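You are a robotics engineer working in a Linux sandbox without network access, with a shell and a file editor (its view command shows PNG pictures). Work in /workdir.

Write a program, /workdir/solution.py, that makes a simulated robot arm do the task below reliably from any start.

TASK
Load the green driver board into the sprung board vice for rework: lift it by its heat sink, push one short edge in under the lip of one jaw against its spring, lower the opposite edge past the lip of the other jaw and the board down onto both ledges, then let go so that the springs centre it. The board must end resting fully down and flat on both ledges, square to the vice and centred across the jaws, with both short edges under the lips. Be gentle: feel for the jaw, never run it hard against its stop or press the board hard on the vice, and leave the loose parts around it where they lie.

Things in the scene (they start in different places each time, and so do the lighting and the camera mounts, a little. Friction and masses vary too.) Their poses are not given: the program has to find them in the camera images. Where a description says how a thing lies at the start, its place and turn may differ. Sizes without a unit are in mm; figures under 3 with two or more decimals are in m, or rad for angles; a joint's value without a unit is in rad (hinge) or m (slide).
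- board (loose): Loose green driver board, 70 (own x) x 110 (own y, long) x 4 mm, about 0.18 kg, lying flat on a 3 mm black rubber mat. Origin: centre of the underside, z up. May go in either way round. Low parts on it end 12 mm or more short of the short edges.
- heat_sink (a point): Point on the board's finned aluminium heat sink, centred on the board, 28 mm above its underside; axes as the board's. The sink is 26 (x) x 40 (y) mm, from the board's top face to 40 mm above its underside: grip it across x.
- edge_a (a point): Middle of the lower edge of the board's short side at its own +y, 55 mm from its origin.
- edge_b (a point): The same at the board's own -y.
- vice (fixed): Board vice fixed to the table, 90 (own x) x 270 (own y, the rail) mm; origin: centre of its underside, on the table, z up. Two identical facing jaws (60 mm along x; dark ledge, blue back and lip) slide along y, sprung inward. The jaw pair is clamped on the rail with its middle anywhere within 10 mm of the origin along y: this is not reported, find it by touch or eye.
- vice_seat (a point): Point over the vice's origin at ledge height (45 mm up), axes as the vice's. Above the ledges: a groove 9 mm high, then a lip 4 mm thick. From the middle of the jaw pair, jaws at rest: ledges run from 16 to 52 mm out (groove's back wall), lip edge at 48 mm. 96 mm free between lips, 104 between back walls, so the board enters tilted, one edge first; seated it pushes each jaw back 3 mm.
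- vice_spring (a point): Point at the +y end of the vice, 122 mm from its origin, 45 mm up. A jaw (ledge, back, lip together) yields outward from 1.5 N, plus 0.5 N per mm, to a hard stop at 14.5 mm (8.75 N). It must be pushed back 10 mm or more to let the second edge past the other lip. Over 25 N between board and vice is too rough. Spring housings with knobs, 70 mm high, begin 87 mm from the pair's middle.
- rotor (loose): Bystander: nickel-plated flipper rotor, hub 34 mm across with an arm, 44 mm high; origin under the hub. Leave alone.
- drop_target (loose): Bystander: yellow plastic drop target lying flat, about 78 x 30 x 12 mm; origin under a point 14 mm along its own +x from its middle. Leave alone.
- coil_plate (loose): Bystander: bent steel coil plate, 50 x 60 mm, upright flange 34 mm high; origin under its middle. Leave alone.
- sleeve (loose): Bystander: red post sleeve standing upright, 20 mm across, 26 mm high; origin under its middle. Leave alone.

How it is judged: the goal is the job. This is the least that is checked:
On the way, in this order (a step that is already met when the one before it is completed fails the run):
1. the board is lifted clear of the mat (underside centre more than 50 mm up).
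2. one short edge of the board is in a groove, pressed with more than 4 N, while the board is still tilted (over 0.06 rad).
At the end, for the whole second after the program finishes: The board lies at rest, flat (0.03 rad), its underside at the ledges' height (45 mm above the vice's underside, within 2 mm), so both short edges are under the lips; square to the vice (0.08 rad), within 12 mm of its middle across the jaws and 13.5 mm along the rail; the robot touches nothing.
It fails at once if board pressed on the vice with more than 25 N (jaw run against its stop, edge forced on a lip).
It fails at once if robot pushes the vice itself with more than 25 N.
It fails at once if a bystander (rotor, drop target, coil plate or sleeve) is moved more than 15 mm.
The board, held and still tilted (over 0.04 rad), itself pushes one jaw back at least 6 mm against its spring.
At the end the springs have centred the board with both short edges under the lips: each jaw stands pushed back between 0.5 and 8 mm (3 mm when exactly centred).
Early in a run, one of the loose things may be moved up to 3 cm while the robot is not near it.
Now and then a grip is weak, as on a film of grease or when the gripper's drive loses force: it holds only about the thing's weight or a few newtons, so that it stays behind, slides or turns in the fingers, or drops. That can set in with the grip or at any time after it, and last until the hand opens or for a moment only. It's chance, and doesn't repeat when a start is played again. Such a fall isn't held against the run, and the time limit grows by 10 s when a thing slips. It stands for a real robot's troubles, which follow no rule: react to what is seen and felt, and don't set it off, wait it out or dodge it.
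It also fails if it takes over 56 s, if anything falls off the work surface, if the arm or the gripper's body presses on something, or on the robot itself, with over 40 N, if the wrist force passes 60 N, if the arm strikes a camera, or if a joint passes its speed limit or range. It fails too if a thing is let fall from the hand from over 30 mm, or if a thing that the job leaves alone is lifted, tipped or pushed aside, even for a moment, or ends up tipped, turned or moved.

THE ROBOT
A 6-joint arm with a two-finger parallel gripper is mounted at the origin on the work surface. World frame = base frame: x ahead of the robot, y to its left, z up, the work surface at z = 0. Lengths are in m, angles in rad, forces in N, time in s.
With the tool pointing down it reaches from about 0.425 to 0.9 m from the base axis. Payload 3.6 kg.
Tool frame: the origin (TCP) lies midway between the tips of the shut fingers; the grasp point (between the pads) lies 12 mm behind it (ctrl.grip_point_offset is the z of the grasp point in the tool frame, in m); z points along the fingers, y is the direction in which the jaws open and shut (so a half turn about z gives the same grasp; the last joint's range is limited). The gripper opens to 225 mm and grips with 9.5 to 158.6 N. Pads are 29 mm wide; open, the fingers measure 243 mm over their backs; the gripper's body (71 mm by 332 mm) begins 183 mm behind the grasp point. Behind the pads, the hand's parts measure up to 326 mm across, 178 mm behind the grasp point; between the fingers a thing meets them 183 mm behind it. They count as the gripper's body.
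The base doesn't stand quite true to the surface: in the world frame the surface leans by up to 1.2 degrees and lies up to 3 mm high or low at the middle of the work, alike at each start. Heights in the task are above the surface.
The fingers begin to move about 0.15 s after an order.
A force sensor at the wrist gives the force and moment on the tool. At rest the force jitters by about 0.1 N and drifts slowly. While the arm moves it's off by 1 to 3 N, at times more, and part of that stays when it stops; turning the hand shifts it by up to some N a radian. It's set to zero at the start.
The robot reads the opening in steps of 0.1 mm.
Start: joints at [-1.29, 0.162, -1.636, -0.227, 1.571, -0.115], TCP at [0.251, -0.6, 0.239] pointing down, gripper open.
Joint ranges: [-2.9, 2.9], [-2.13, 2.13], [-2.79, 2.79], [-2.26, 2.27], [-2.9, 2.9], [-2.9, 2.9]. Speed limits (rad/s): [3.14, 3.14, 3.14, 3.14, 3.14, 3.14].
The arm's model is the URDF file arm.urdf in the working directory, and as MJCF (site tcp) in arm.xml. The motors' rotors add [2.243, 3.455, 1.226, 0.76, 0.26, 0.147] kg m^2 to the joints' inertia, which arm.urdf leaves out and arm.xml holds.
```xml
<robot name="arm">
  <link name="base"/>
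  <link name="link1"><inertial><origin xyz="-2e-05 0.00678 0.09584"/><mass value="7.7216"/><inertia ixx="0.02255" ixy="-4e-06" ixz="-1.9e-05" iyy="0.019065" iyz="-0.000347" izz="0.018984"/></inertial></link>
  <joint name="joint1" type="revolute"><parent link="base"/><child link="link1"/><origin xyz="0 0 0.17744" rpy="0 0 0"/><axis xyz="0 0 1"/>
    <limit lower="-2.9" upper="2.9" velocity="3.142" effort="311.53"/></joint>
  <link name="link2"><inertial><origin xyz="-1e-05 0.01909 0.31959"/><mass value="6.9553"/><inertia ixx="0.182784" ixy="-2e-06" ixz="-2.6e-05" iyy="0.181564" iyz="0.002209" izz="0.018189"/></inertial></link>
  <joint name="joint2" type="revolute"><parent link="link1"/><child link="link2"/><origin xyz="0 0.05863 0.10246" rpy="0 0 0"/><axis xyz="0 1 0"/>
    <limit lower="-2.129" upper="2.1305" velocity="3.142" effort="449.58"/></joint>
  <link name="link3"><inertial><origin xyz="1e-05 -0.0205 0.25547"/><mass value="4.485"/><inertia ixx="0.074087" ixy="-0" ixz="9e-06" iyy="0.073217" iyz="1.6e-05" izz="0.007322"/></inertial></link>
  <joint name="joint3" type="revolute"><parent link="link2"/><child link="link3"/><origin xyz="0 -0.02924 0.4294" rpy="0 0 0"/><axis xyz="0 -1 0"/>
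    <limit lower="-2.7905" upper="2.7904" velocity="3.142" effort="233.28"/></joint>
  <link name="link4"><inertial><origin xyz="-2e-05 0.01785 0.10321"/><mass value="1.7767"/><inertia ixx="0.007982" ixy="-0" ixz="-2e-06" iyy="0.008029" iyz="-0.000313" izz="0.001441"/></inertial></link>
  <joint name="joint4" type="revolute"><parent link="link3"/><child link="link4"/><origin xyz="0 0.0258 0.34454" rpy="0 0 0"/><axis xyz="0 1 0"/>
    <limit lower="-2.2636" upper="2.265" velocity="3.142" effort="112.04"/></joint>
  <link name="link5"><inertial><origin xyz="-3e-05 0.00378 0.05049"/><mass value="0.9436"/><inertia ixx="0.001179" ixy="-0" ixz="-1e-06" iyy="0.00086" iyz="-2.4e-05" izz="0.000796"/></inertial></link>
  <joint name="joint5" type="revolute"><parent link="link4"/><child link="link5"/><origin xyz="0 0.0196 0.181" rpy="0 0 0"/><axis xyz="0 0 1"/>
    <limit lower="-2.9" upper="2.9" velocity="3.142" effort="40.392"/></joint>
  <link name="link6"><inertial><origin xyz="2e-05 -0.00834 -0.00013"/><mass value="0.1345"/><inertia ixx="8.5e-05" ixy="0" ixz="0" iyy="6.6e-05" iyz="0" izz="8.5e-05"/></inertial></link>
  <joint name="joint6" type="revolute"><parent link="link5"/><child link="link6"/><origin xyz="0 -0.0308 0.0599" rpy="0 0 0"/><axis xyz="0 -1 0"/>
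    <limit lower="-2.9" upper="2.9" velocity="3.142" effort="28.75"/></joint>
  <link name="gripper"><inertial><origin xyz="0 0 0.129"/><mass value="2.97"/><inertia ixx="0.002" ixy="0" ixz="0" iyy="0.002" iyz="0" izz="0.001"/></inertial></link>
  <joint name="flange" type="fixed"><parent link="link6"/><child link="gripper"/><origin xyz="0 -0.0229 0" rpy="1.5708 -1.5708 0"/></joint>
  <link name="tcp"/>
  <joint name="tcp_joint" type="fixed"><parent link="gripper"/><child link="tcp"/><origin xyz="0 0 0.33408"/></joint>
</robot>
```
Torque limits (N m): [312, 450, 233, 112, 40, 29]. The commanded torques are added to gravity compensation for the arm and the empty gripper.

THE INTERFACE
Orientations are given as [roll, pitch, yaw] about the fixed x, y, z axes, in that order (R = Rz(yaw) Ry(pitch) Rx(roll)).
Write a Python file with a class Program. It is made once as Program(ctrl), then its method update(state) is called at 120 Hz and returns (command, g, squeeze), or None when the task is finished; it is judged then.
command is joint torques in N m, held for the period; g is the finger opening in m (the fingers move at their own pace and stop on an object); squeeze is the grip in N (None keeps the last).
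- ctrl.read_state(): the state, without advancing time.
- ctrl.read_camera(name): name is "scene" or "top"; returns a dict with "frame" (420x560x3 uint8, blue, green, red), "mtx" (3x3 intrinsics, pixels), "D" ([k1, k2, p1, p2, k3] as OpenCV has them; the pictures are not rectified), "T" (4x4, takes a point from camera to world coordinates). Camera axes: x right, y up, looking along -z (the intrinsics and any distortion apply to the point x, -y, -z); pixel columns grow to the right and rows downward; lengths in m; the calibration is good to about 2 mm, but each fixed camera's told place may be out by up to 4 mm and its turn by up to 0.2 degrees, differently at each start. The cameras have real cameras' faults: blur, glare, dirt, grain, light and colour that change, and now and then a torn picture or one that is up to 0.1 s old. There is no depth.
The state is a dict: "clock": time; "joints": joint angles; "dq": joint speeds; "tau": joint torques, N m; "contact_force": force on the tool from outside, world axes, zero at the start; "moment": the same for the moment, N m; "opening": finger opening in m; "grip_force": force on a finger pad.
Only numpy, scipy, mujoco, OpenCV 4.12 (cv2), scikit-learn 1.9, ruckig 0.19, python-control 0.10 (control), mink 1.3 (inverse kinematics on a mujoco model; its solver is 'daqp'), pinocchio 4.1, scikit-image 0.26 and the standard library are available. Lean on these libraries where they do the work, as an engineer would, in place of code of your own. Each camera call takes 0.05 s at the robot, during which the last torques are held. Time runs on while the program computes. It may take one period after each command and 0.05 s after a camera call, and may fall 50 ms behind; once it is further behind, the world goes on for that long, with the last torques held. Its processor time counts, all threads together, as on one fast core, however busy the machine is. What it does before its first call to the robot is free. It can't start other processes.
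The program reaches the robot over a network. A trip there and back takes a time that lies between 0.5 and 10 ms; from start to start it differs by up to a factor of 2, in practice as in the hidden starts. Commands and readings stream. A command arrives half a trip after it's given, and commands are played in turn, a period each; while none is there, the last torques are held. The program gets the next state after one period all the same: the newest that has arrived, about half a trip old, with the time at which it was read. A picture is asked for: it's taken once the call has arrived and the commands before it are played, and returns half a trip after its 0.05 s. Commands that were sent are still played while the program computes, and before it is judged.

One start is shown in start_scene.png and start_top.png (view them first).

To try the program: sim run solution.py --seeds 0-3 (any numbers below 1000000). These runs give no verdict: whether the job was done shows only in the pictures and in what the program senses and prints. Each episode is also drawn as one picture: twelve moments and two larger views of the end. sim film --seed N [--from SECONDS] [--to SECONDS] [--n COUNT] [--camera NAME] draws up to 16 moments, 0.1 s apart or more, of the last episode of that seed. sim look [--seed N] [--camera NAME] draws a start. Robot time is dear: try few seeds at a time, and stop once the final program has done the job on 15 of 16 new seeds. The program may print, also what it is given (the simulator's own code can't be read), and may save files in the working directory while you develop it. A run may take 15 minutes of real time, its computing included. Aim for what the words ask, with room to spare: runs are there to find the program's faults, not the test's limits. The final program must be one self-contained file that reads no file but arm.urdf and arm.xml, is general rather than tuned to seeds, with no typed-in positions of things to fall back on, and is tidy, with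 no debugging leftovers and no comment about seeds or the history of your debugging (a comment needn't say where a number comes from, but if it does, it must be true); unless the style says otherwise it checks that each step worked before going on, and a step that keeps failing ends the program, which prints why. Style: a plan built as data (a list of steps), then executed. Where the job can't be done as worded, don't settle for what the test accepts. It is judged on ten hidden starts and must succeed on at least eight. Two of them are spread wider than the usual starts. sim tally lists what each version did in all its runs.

View /workdir/start_scene.png

View /workdir/start_top.png

```bash
cd /workdir; ls -la; cat arm.xml; sim --help; sim run --help; sim look --help; sim film --help; nproc
```

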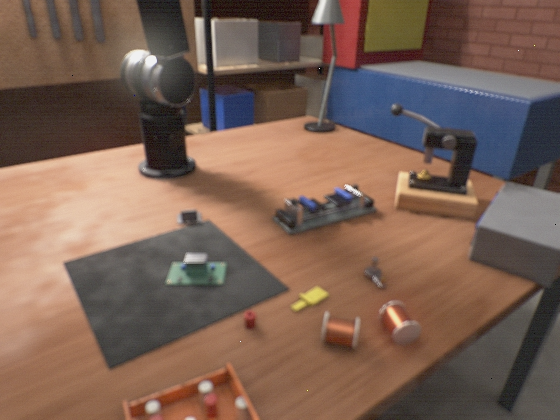

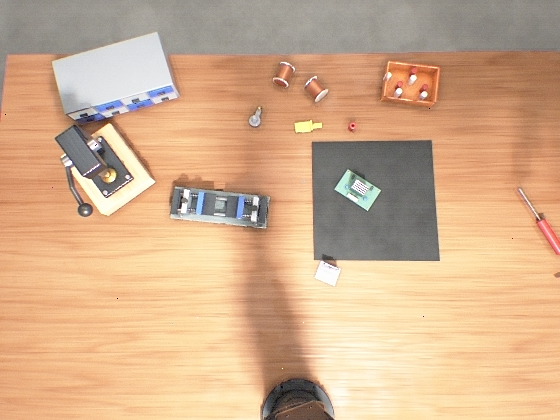

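```text
total 712
drwxr-xr-x  3 agent agent   4096 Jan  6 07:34 .
drwxr-xr-x 23 root  root    4096 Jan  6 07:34 ..
-rw-r--r--  1 agent agent   3061 Jan  1  1970 arm.urdf
-rw-r--r--  1 agent agent   2094 Jan  1  1970 arm.xml
drwxr-xr-x  2 agent agent   4096 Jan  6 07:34 pics
-rw-r--r--  1 agent agent 362971 Jan  1  1970 start_scene.png
-rw-r--r--  1 agent agent 340473 Jan  1  1970 start_top.png
<mujoco model="arm">
  <compiler angle="radian" eulerseq="XYZ"/>
  <worldbody>
    <body name="link1" pos="0 0 0.17744" euler="0 0 0">
      <joint name="joint1" axis="0 0 1" range="-2.9 2.9" armature="2.24"/>
      <inertial pos="-2e-05 0.00678 0.09584" mass="7.7216" fullinertia="0.02255 0.019065 0.018984 -4e-06 -1.9e-05 -0.000347"/>
      <body name="link2" pos="0 0.05863 0.10246" euler="0 0 0">
        <joint name="joint2" axis="0 1 0" range="-2.129 2.1305" armature="3.46"/>
        <inertial pos="-1e-05 0.01909 0.31959" mass="6.9553" fullinertia="0.182784 0.181564 0.018189 -2e-06 -2.6e-05 0.002209"/>
        <body name="link3" pos="0 -0.02924 0.4294" euler="0 0 0">
          <joint name="joint3" axis="0 -1 0" range="-2.7905 2.7904" armature="1.23"/>
          <inertial pos="1e-05 -0.0205 0.25547" mass="4.485" fullinertia="0.074087 0.073217 0.007322 -0 9e-06 1.6e-05"/>
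          <body name="link4" pos="0 0.0258 0.34454" euler="0 0 0">
            <joint name="joint4" axis="0 1 0" range="-2.2636 2.265" armature="0.76"/>
            <inertial pos="-2e-05 0.01785 0.10321" mass="1.7767" fullinertia="0.007982 0.008029 0.001441 -0 -2e-06 -0.000313"/>
            <body name="link5" pos="0 0.0196 0.181" euler="0 0 0">
              <joint name="joint5" axis="0 0 1" range="-2.9 2.9" armature="0.26"/>
              <inertial pos="-3e-05 0.00378 0.05049" mass="0.9436" fullinertia="0.001179 0.00086 0.000796 -0 -1e-06 -2.4e-05"/>
              <body name="link6" pos="0 -0.0308 0.0599" euler="0 0 0">
                <joint name="joint6" axis="0 -1 0" range="-2.9 2.9" armature="0.147"/>
                <inertial pos="2e-05 -0.00834 -0.00013" mass="0.1345" fullinertia="8.5e-05 6.6e-05 8.5e-05 0 0 0"/>
                <body name="gripper" pos="0 -0.0229 0" euler="1.5708 -1.5708 0">
                  <inertial pos="0 0 0.129" mass="2.97" diaginertia="0.002 0.002 0.001"/>
                  <site name="tcp" pos="0 0 0.33408"/>
                </body>
              </body>
            </body>
          </body>
        </body>
      </body>
    </body>
  </worldbody>
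</mujoco>usage: sim [-h] {run,look,film,tally} ...

positional arguments:
  {run,look,film,tally}

options:
  -h, --help            show this help message and exit
usage: sim run [-h] [--seeds SEEDS] [--film] program

positional arguments:
  program

options:
  -h, --help     show this help message and exit
  --seeds SEEDS
  --film
usage: sim look [-h] [--seed SEED] [--camera CAMERA]

options:
  -h, --help       show this help message and exit
  --seed SEED
  --camera CAMERA
usage: sim film [-h] [--seed SEED] [--from START] [--to STOP] [--n N]
                [--camera CAMERA]

options:
  -h, --help       show this help message and exit
  --seed SEED
  --from START
  --to STOP
  --n N
  --camera CAMERA
4
```

```bash
cd /workdir; mkdir -p data; cat > probe.py <<'E'
import numpy as np, pickle, time, os
class Program:
    def __init__(s, ctrl):
        s.c=ctrl; s.n=0; s.d={'top':[],'scene':[]}
        st=ctrl.read_state(); s.q0=np.array(st['joints']); print(st, ctrl.grip_point_offset, [a for a in dir(ctrl) if a[0]!='_'])
    def update(s, st):
        s.n+=1
        if s.n%3==0 and s.n<=24:
            k='top' if s.n%2 else 'scene'
            s.d[k].append(s.c.read_camera(k))
        if s.n>25:
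            i=len(os.listdir('data'))
            pickle.dump(s.d,open('data/p%02d.pkl'%i,'wb'))
            for k in s.d: print(k,{a:b for a,b in s.d[k][0].items() if a!='frame'})
            print(st)
            return None
        return np.zeros(6)-np.array(st['dq'])*np.array([10,10,5,3,1,.5]),0.2,None
E
sim run probe.py --seeds 0-0; ls data pics; sim look --seed 1 --camera top; sim tally
```

```text
seed 0: ran (2.01 s)
  peaks (forces smoothed over 0.04 s; joint_speed as a share of its limit): {'wrist_N': 0.91, 'joint_speed': 0.0}
  printed:
    {'clock': 0.0, 'joints': array([-1.29030949,  0.16184665, -1.63633723, -0.2264241 ,  1.57079335,
           -0.11530344]), 'dq': array([ 5.35738689e-04, -3.08362879e-04, -1.08357966e-03, -4.48875056e-04,
           -8.93112121e-04, -3.47371850e-05]), 'tau': array([ 7.49466918e-01, -5.17590329e+01,  4.06962571e+01, -1.10143765e+01,
            5.01386443e-02,  9.27505350e-03]), 'contact_force': array([0., 0., 0.]), 'moment': array([-5.21134265e-05, -7.33252560e-04,  4.43552099e-04]), 'grip_force': 0.0, 'opening': 0.22491} -0.0115 ['MotionError', 'grip_point_offset', 'read_camera', 'read_state']
    top {'mtx': array([[424.375 ,   0.    , 271.625 ],
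           [  0.    , 424.375 , 191.5625],
           [  0.    ,   0.    ,   1.    ]]), 'D': array([ 0.16, -0.22,  0.  ,  0.  ,  0.  ]), 'T': array([[ 0.01236734,  0.98342103, -0.18091469,  0.35906497],
           [-0.99976396,  0.01539337,  0.01533178,  0.06589922],
           [ 0.01786249,  0.18068237,  0.98337928,  1.19714596],
           [ 0.        ,  0.        ,  0.        ,  1.        ]])}
    scene {'mtx': array([[405.22416667,   0.        , 279.68083333],
           [  0.        , 405.04916667, 214.365     ],
           [  0.        ,   0.        ,   1.        ]]), 'D': array([-7.390e-03, -5.318e-02, -5.800e-04,  2.000e-05,  3.621e-02]), 'T': array([[ 0.58347682, -0.37161699,  0.72211884,  1.23893093],
           [ 0.81203769,  0.28034977, -0.51185818, -0.43629465],
           [-0.01223066,  0.8850451 ,  0.46534459,  0.48998117],
           [ 0.        ,  0.        ,  0.        ,  1.        ]])}
    {'clock': 0.7, 'joints': array([-1.29030887,  0.16184388, -1.63633616, -0.22642649,  1.5707945 ,
           -0.11530161]), 'dq': array([-1.51485537e-04,  6.70755786e-04, -4.18931929e-05,  8.52765987e-04,
           -2.75710317e-04,  1.16377187e-03]), 'tau': array([ 7.25205859e-01, -5.27250735e+01,  4.12506097e+01, -1.12213532e+01,
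            1.05428810e-01,  2.32179970e-03]), 'contact_force': array([-0.26797349, -0.18695883, -0.0157468 ]), 'moment': array([ 0.00304279, -0.00193992,  0.00045381]), 'grip_force': 0.0, 'opening': 0.20003900000000002}
seed 0 drawn, picture: /workdir/pics/film_1_0.png
1 run
data:
p00.pkl

pics:
film_1_0.png
picture: /workdir/pics/look_1.png
version 1, probe.py: 1 runs, on seeds 0; peak wrist force 1 N, highest fall 0 mm, largest shift of a thing to be left alone 0 mm
The program as it stands hasn't run.
```

```bash
cd /workdir; sim run probe.py --seeds 1-5 | grep -v "^ *\[" | grep -E "seed|top|scene"|cut -c1-100; cat > v.py <<'E'
import pickle,cv2,numpy as np,glob
ims=[]
for f in sorted(glob.glob('data/p*.pkl')):
    d=pickle.load(open(f,'rb'))
    ims.append(np.hstack([d['top'][0]['frame'],d['scene'][0]['frame']]))
    print(d['top'][0]['T'][:3,3],d['scene'][0]['T'][:3,3])
cv2.imwrite('a.png',np.vstack(ims[:3]));cv2.imwrite('b.png',np.vstack(ims[3:]))
E
python v.py || python3 v.py
```

View /workdir/pics/film_1_0.png

View /workdir/a.png

View /workdir/b.png

```text
seed 1: ran (2.02 s)
    top {'mtx': array([[424.375 ,   0.    , 271.625 ],
    scene {'mtx': array([[405.22416667,   0.        , 279.68083333],
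seed 2: ran (1.99 s)
    top {'mtx': array([[424.375 ,   0.    , 271.625 ],
    scene {'mtx': array([[405.22416667,   0.        , 279.68083333],
seed 3: ran (2.05 s)
    top {'mtx': array([[424.375 ,   0.    , 271.625 ],
    scene {'mtx': array([[405.22416667,   0.        , 279.68083333],
seed 4: ran (2.0 s)
    top {'mtx': array([[424.375 ,   0.    , 271.625 ],
    scene {'mtx': array([[405.22416667,   0.        , 279.68083333],
seed 5: ran (1.98 s)
    top {'mtx': array([[424.375 ,   0.    , 271.625 ],
    scene {'mtx': array([[405.22416667,   0.        , 279.68083333],
seed 1 drawn, picture: /workdir/pics/film_6_1.png
seed 2 drawn, picture: /workdir/pics/film_6_2.png
seed 3 drawn, picture: /workdir/pics/film_6_3.png
seed 4 drawn, picture: /workdir/pics/film_6_4.png
seed 5 drawn, picture: /workdir/pics/film_6_5.png
[0.35906497 0.06589922 1.19714596] [ 1.23893093 -0.43629465  0.48998117]
[0.36078625 0.08553656 1.18027376] [ 1.22223153 -0.41609276  0.49210367]
[0.37598237 0.05831765 1.20460122] [ 1.25376171 -0.4219176   0.4798602 ]
[0.38669935 0.05343428 1.21202588] [ 1.22859254 -0.41161535  0.48559023]
[0.35684695 0.05782178 1.17978245] [ 1.21206874 -0.4117294   0.48625211]
[0.36383935 0.06649133 1.2120144 ] [ 1.25013844 -0.41799515  0.48658129]
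```

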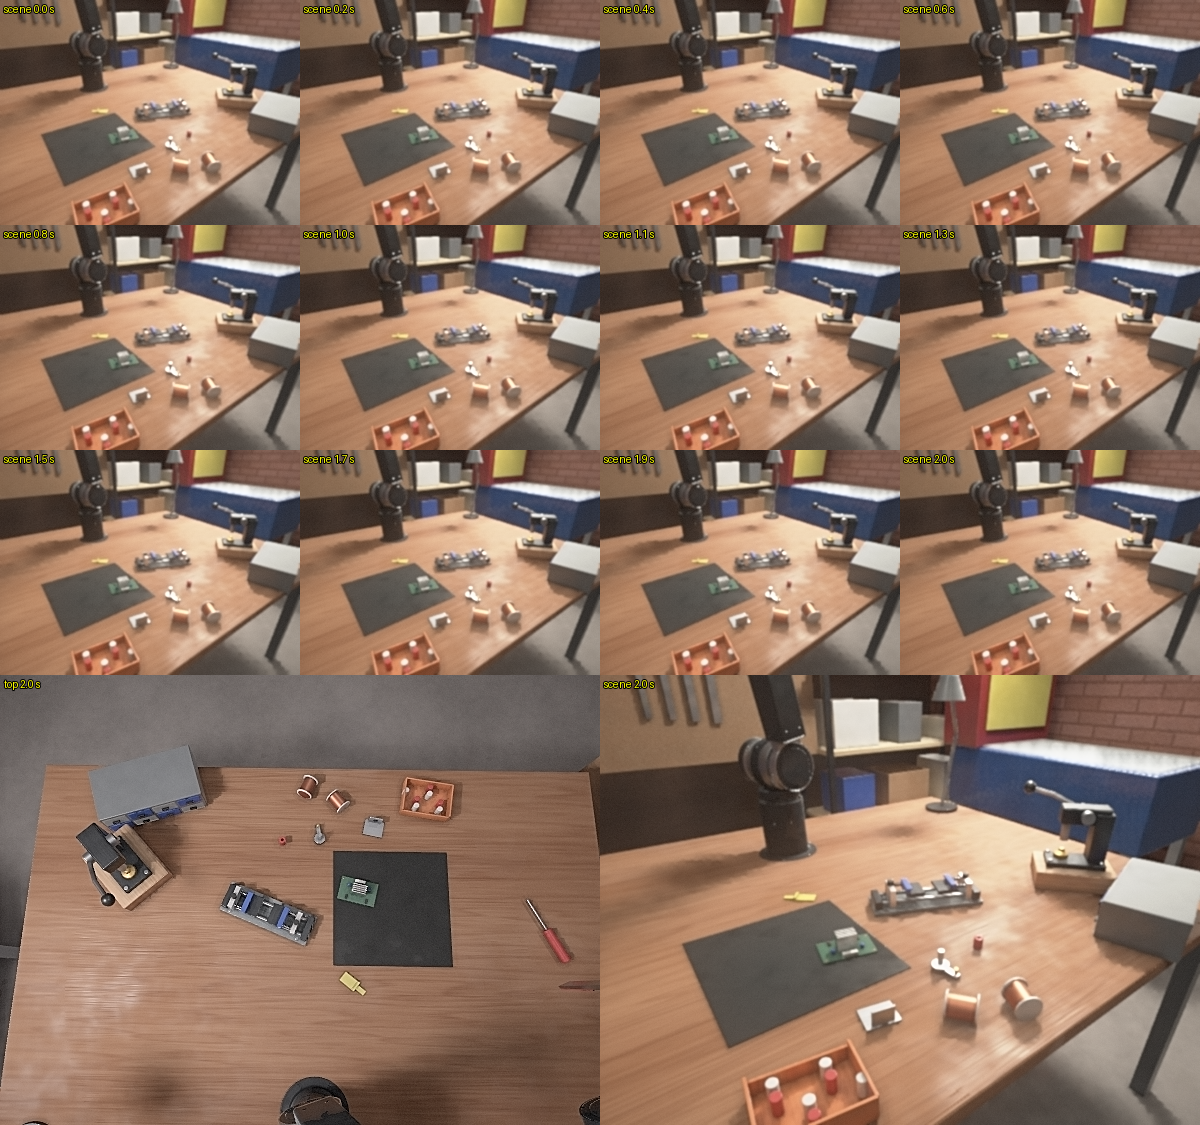

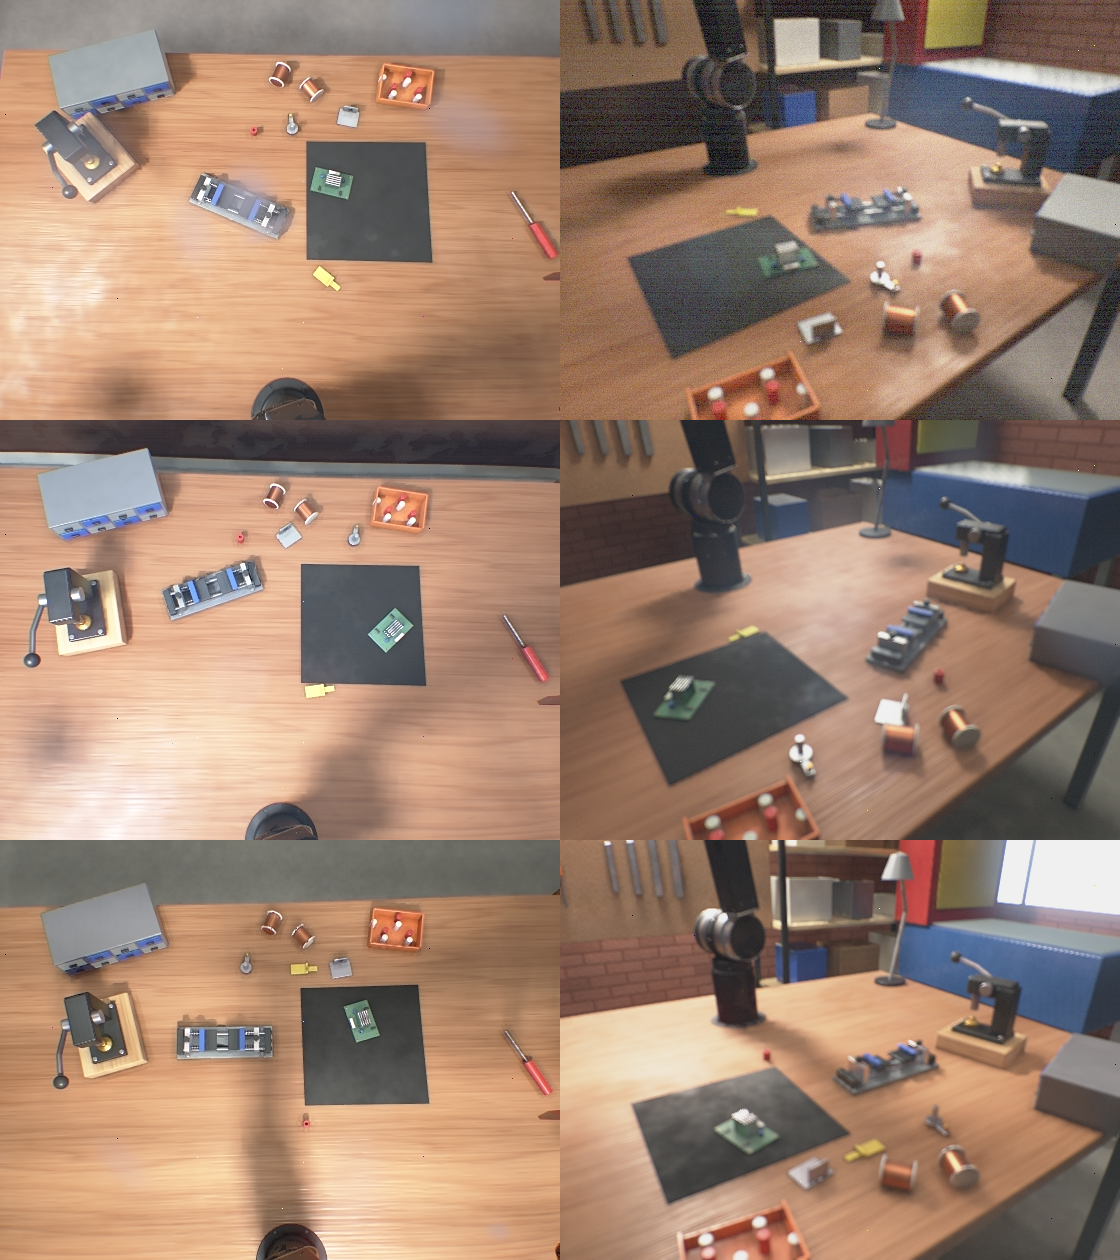

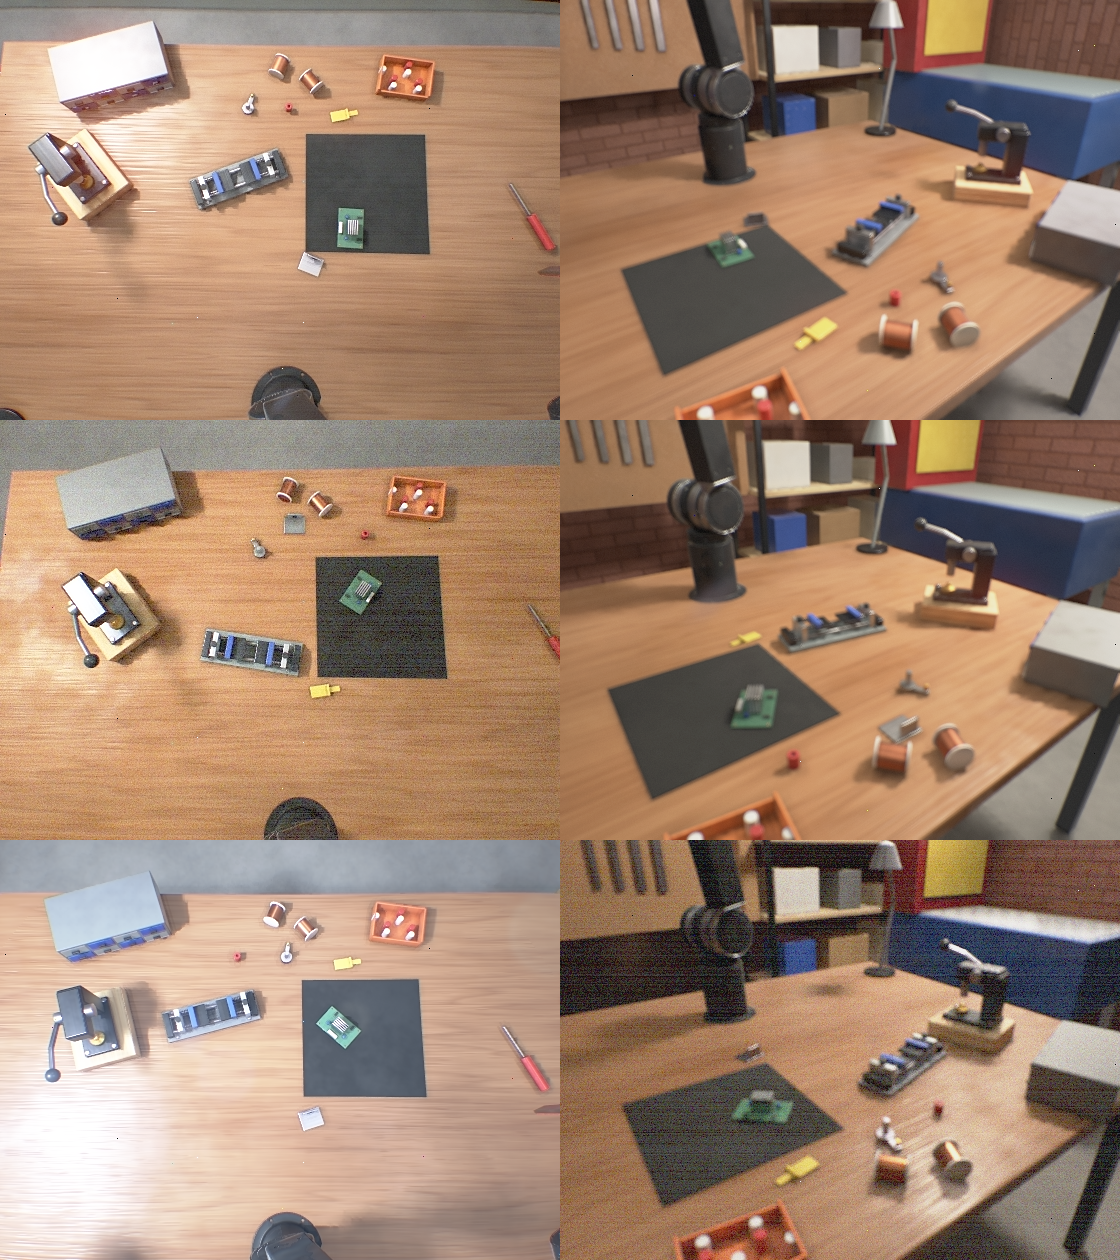

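```bash
cd /workdir; cat > v.py <<'E'
import pickle,cv2,numpy as np,glob
def proj(c,P):
    T=c['T'];p=(P.reshape(-1,3)-T[:3,3])@T[:3,:3]*[1,-1,-1]
    return cv2.projectPoints(p,np.zeros(3),np.zeros(3),c['mtx'],c['D'])[0].reshape(P.shape[:-1]+(2,))
def rect(c,im,x0,x1,y0,y1,z,r):
    X,Y=np.meshgrid(np.arange(x1,x0,-r),np.arange(y1,y0,-r),indexing='ij')
    uv=proj(c,np.stack([X,Y,X*0+z],-1)).astype(np.float32)
    return cv2.remap(im,uv[...,0],uv[...,1],cv2.INTER_CUBIC)
if __name__=='__main__':
  ims=[];s=[]
  for f in sorted(glob.glob('data/p*.pkl')):
    d=pickle.load(open(f,'rb'))
    im=np.mean([c['frame'] for c in d['top']],0).astype(np.uint8)
    ims.append(rect(d['top'][0],im,.42,.8,-.36,.42,.03,.0008))
    im=np.mean([c['frame'] for c in d['scene']],0).astype(np.uint8)
    s.append(cv2.resize(im[160:320,100:400],None,fx=3,fy=3,interpolation=cv2.INTER_CUBIC))
  cv2.imwrite('a.png',np.hstack([np.vstack(ims[:3]),np.vstack(ims[3:])]))
  cv2.imwrite('b.png',np.hstack([np.vstack(s[:3]),np.vstack(s[3:])]))
E
python v.py
```

View /workdir/a.png

View /workdir/b.png

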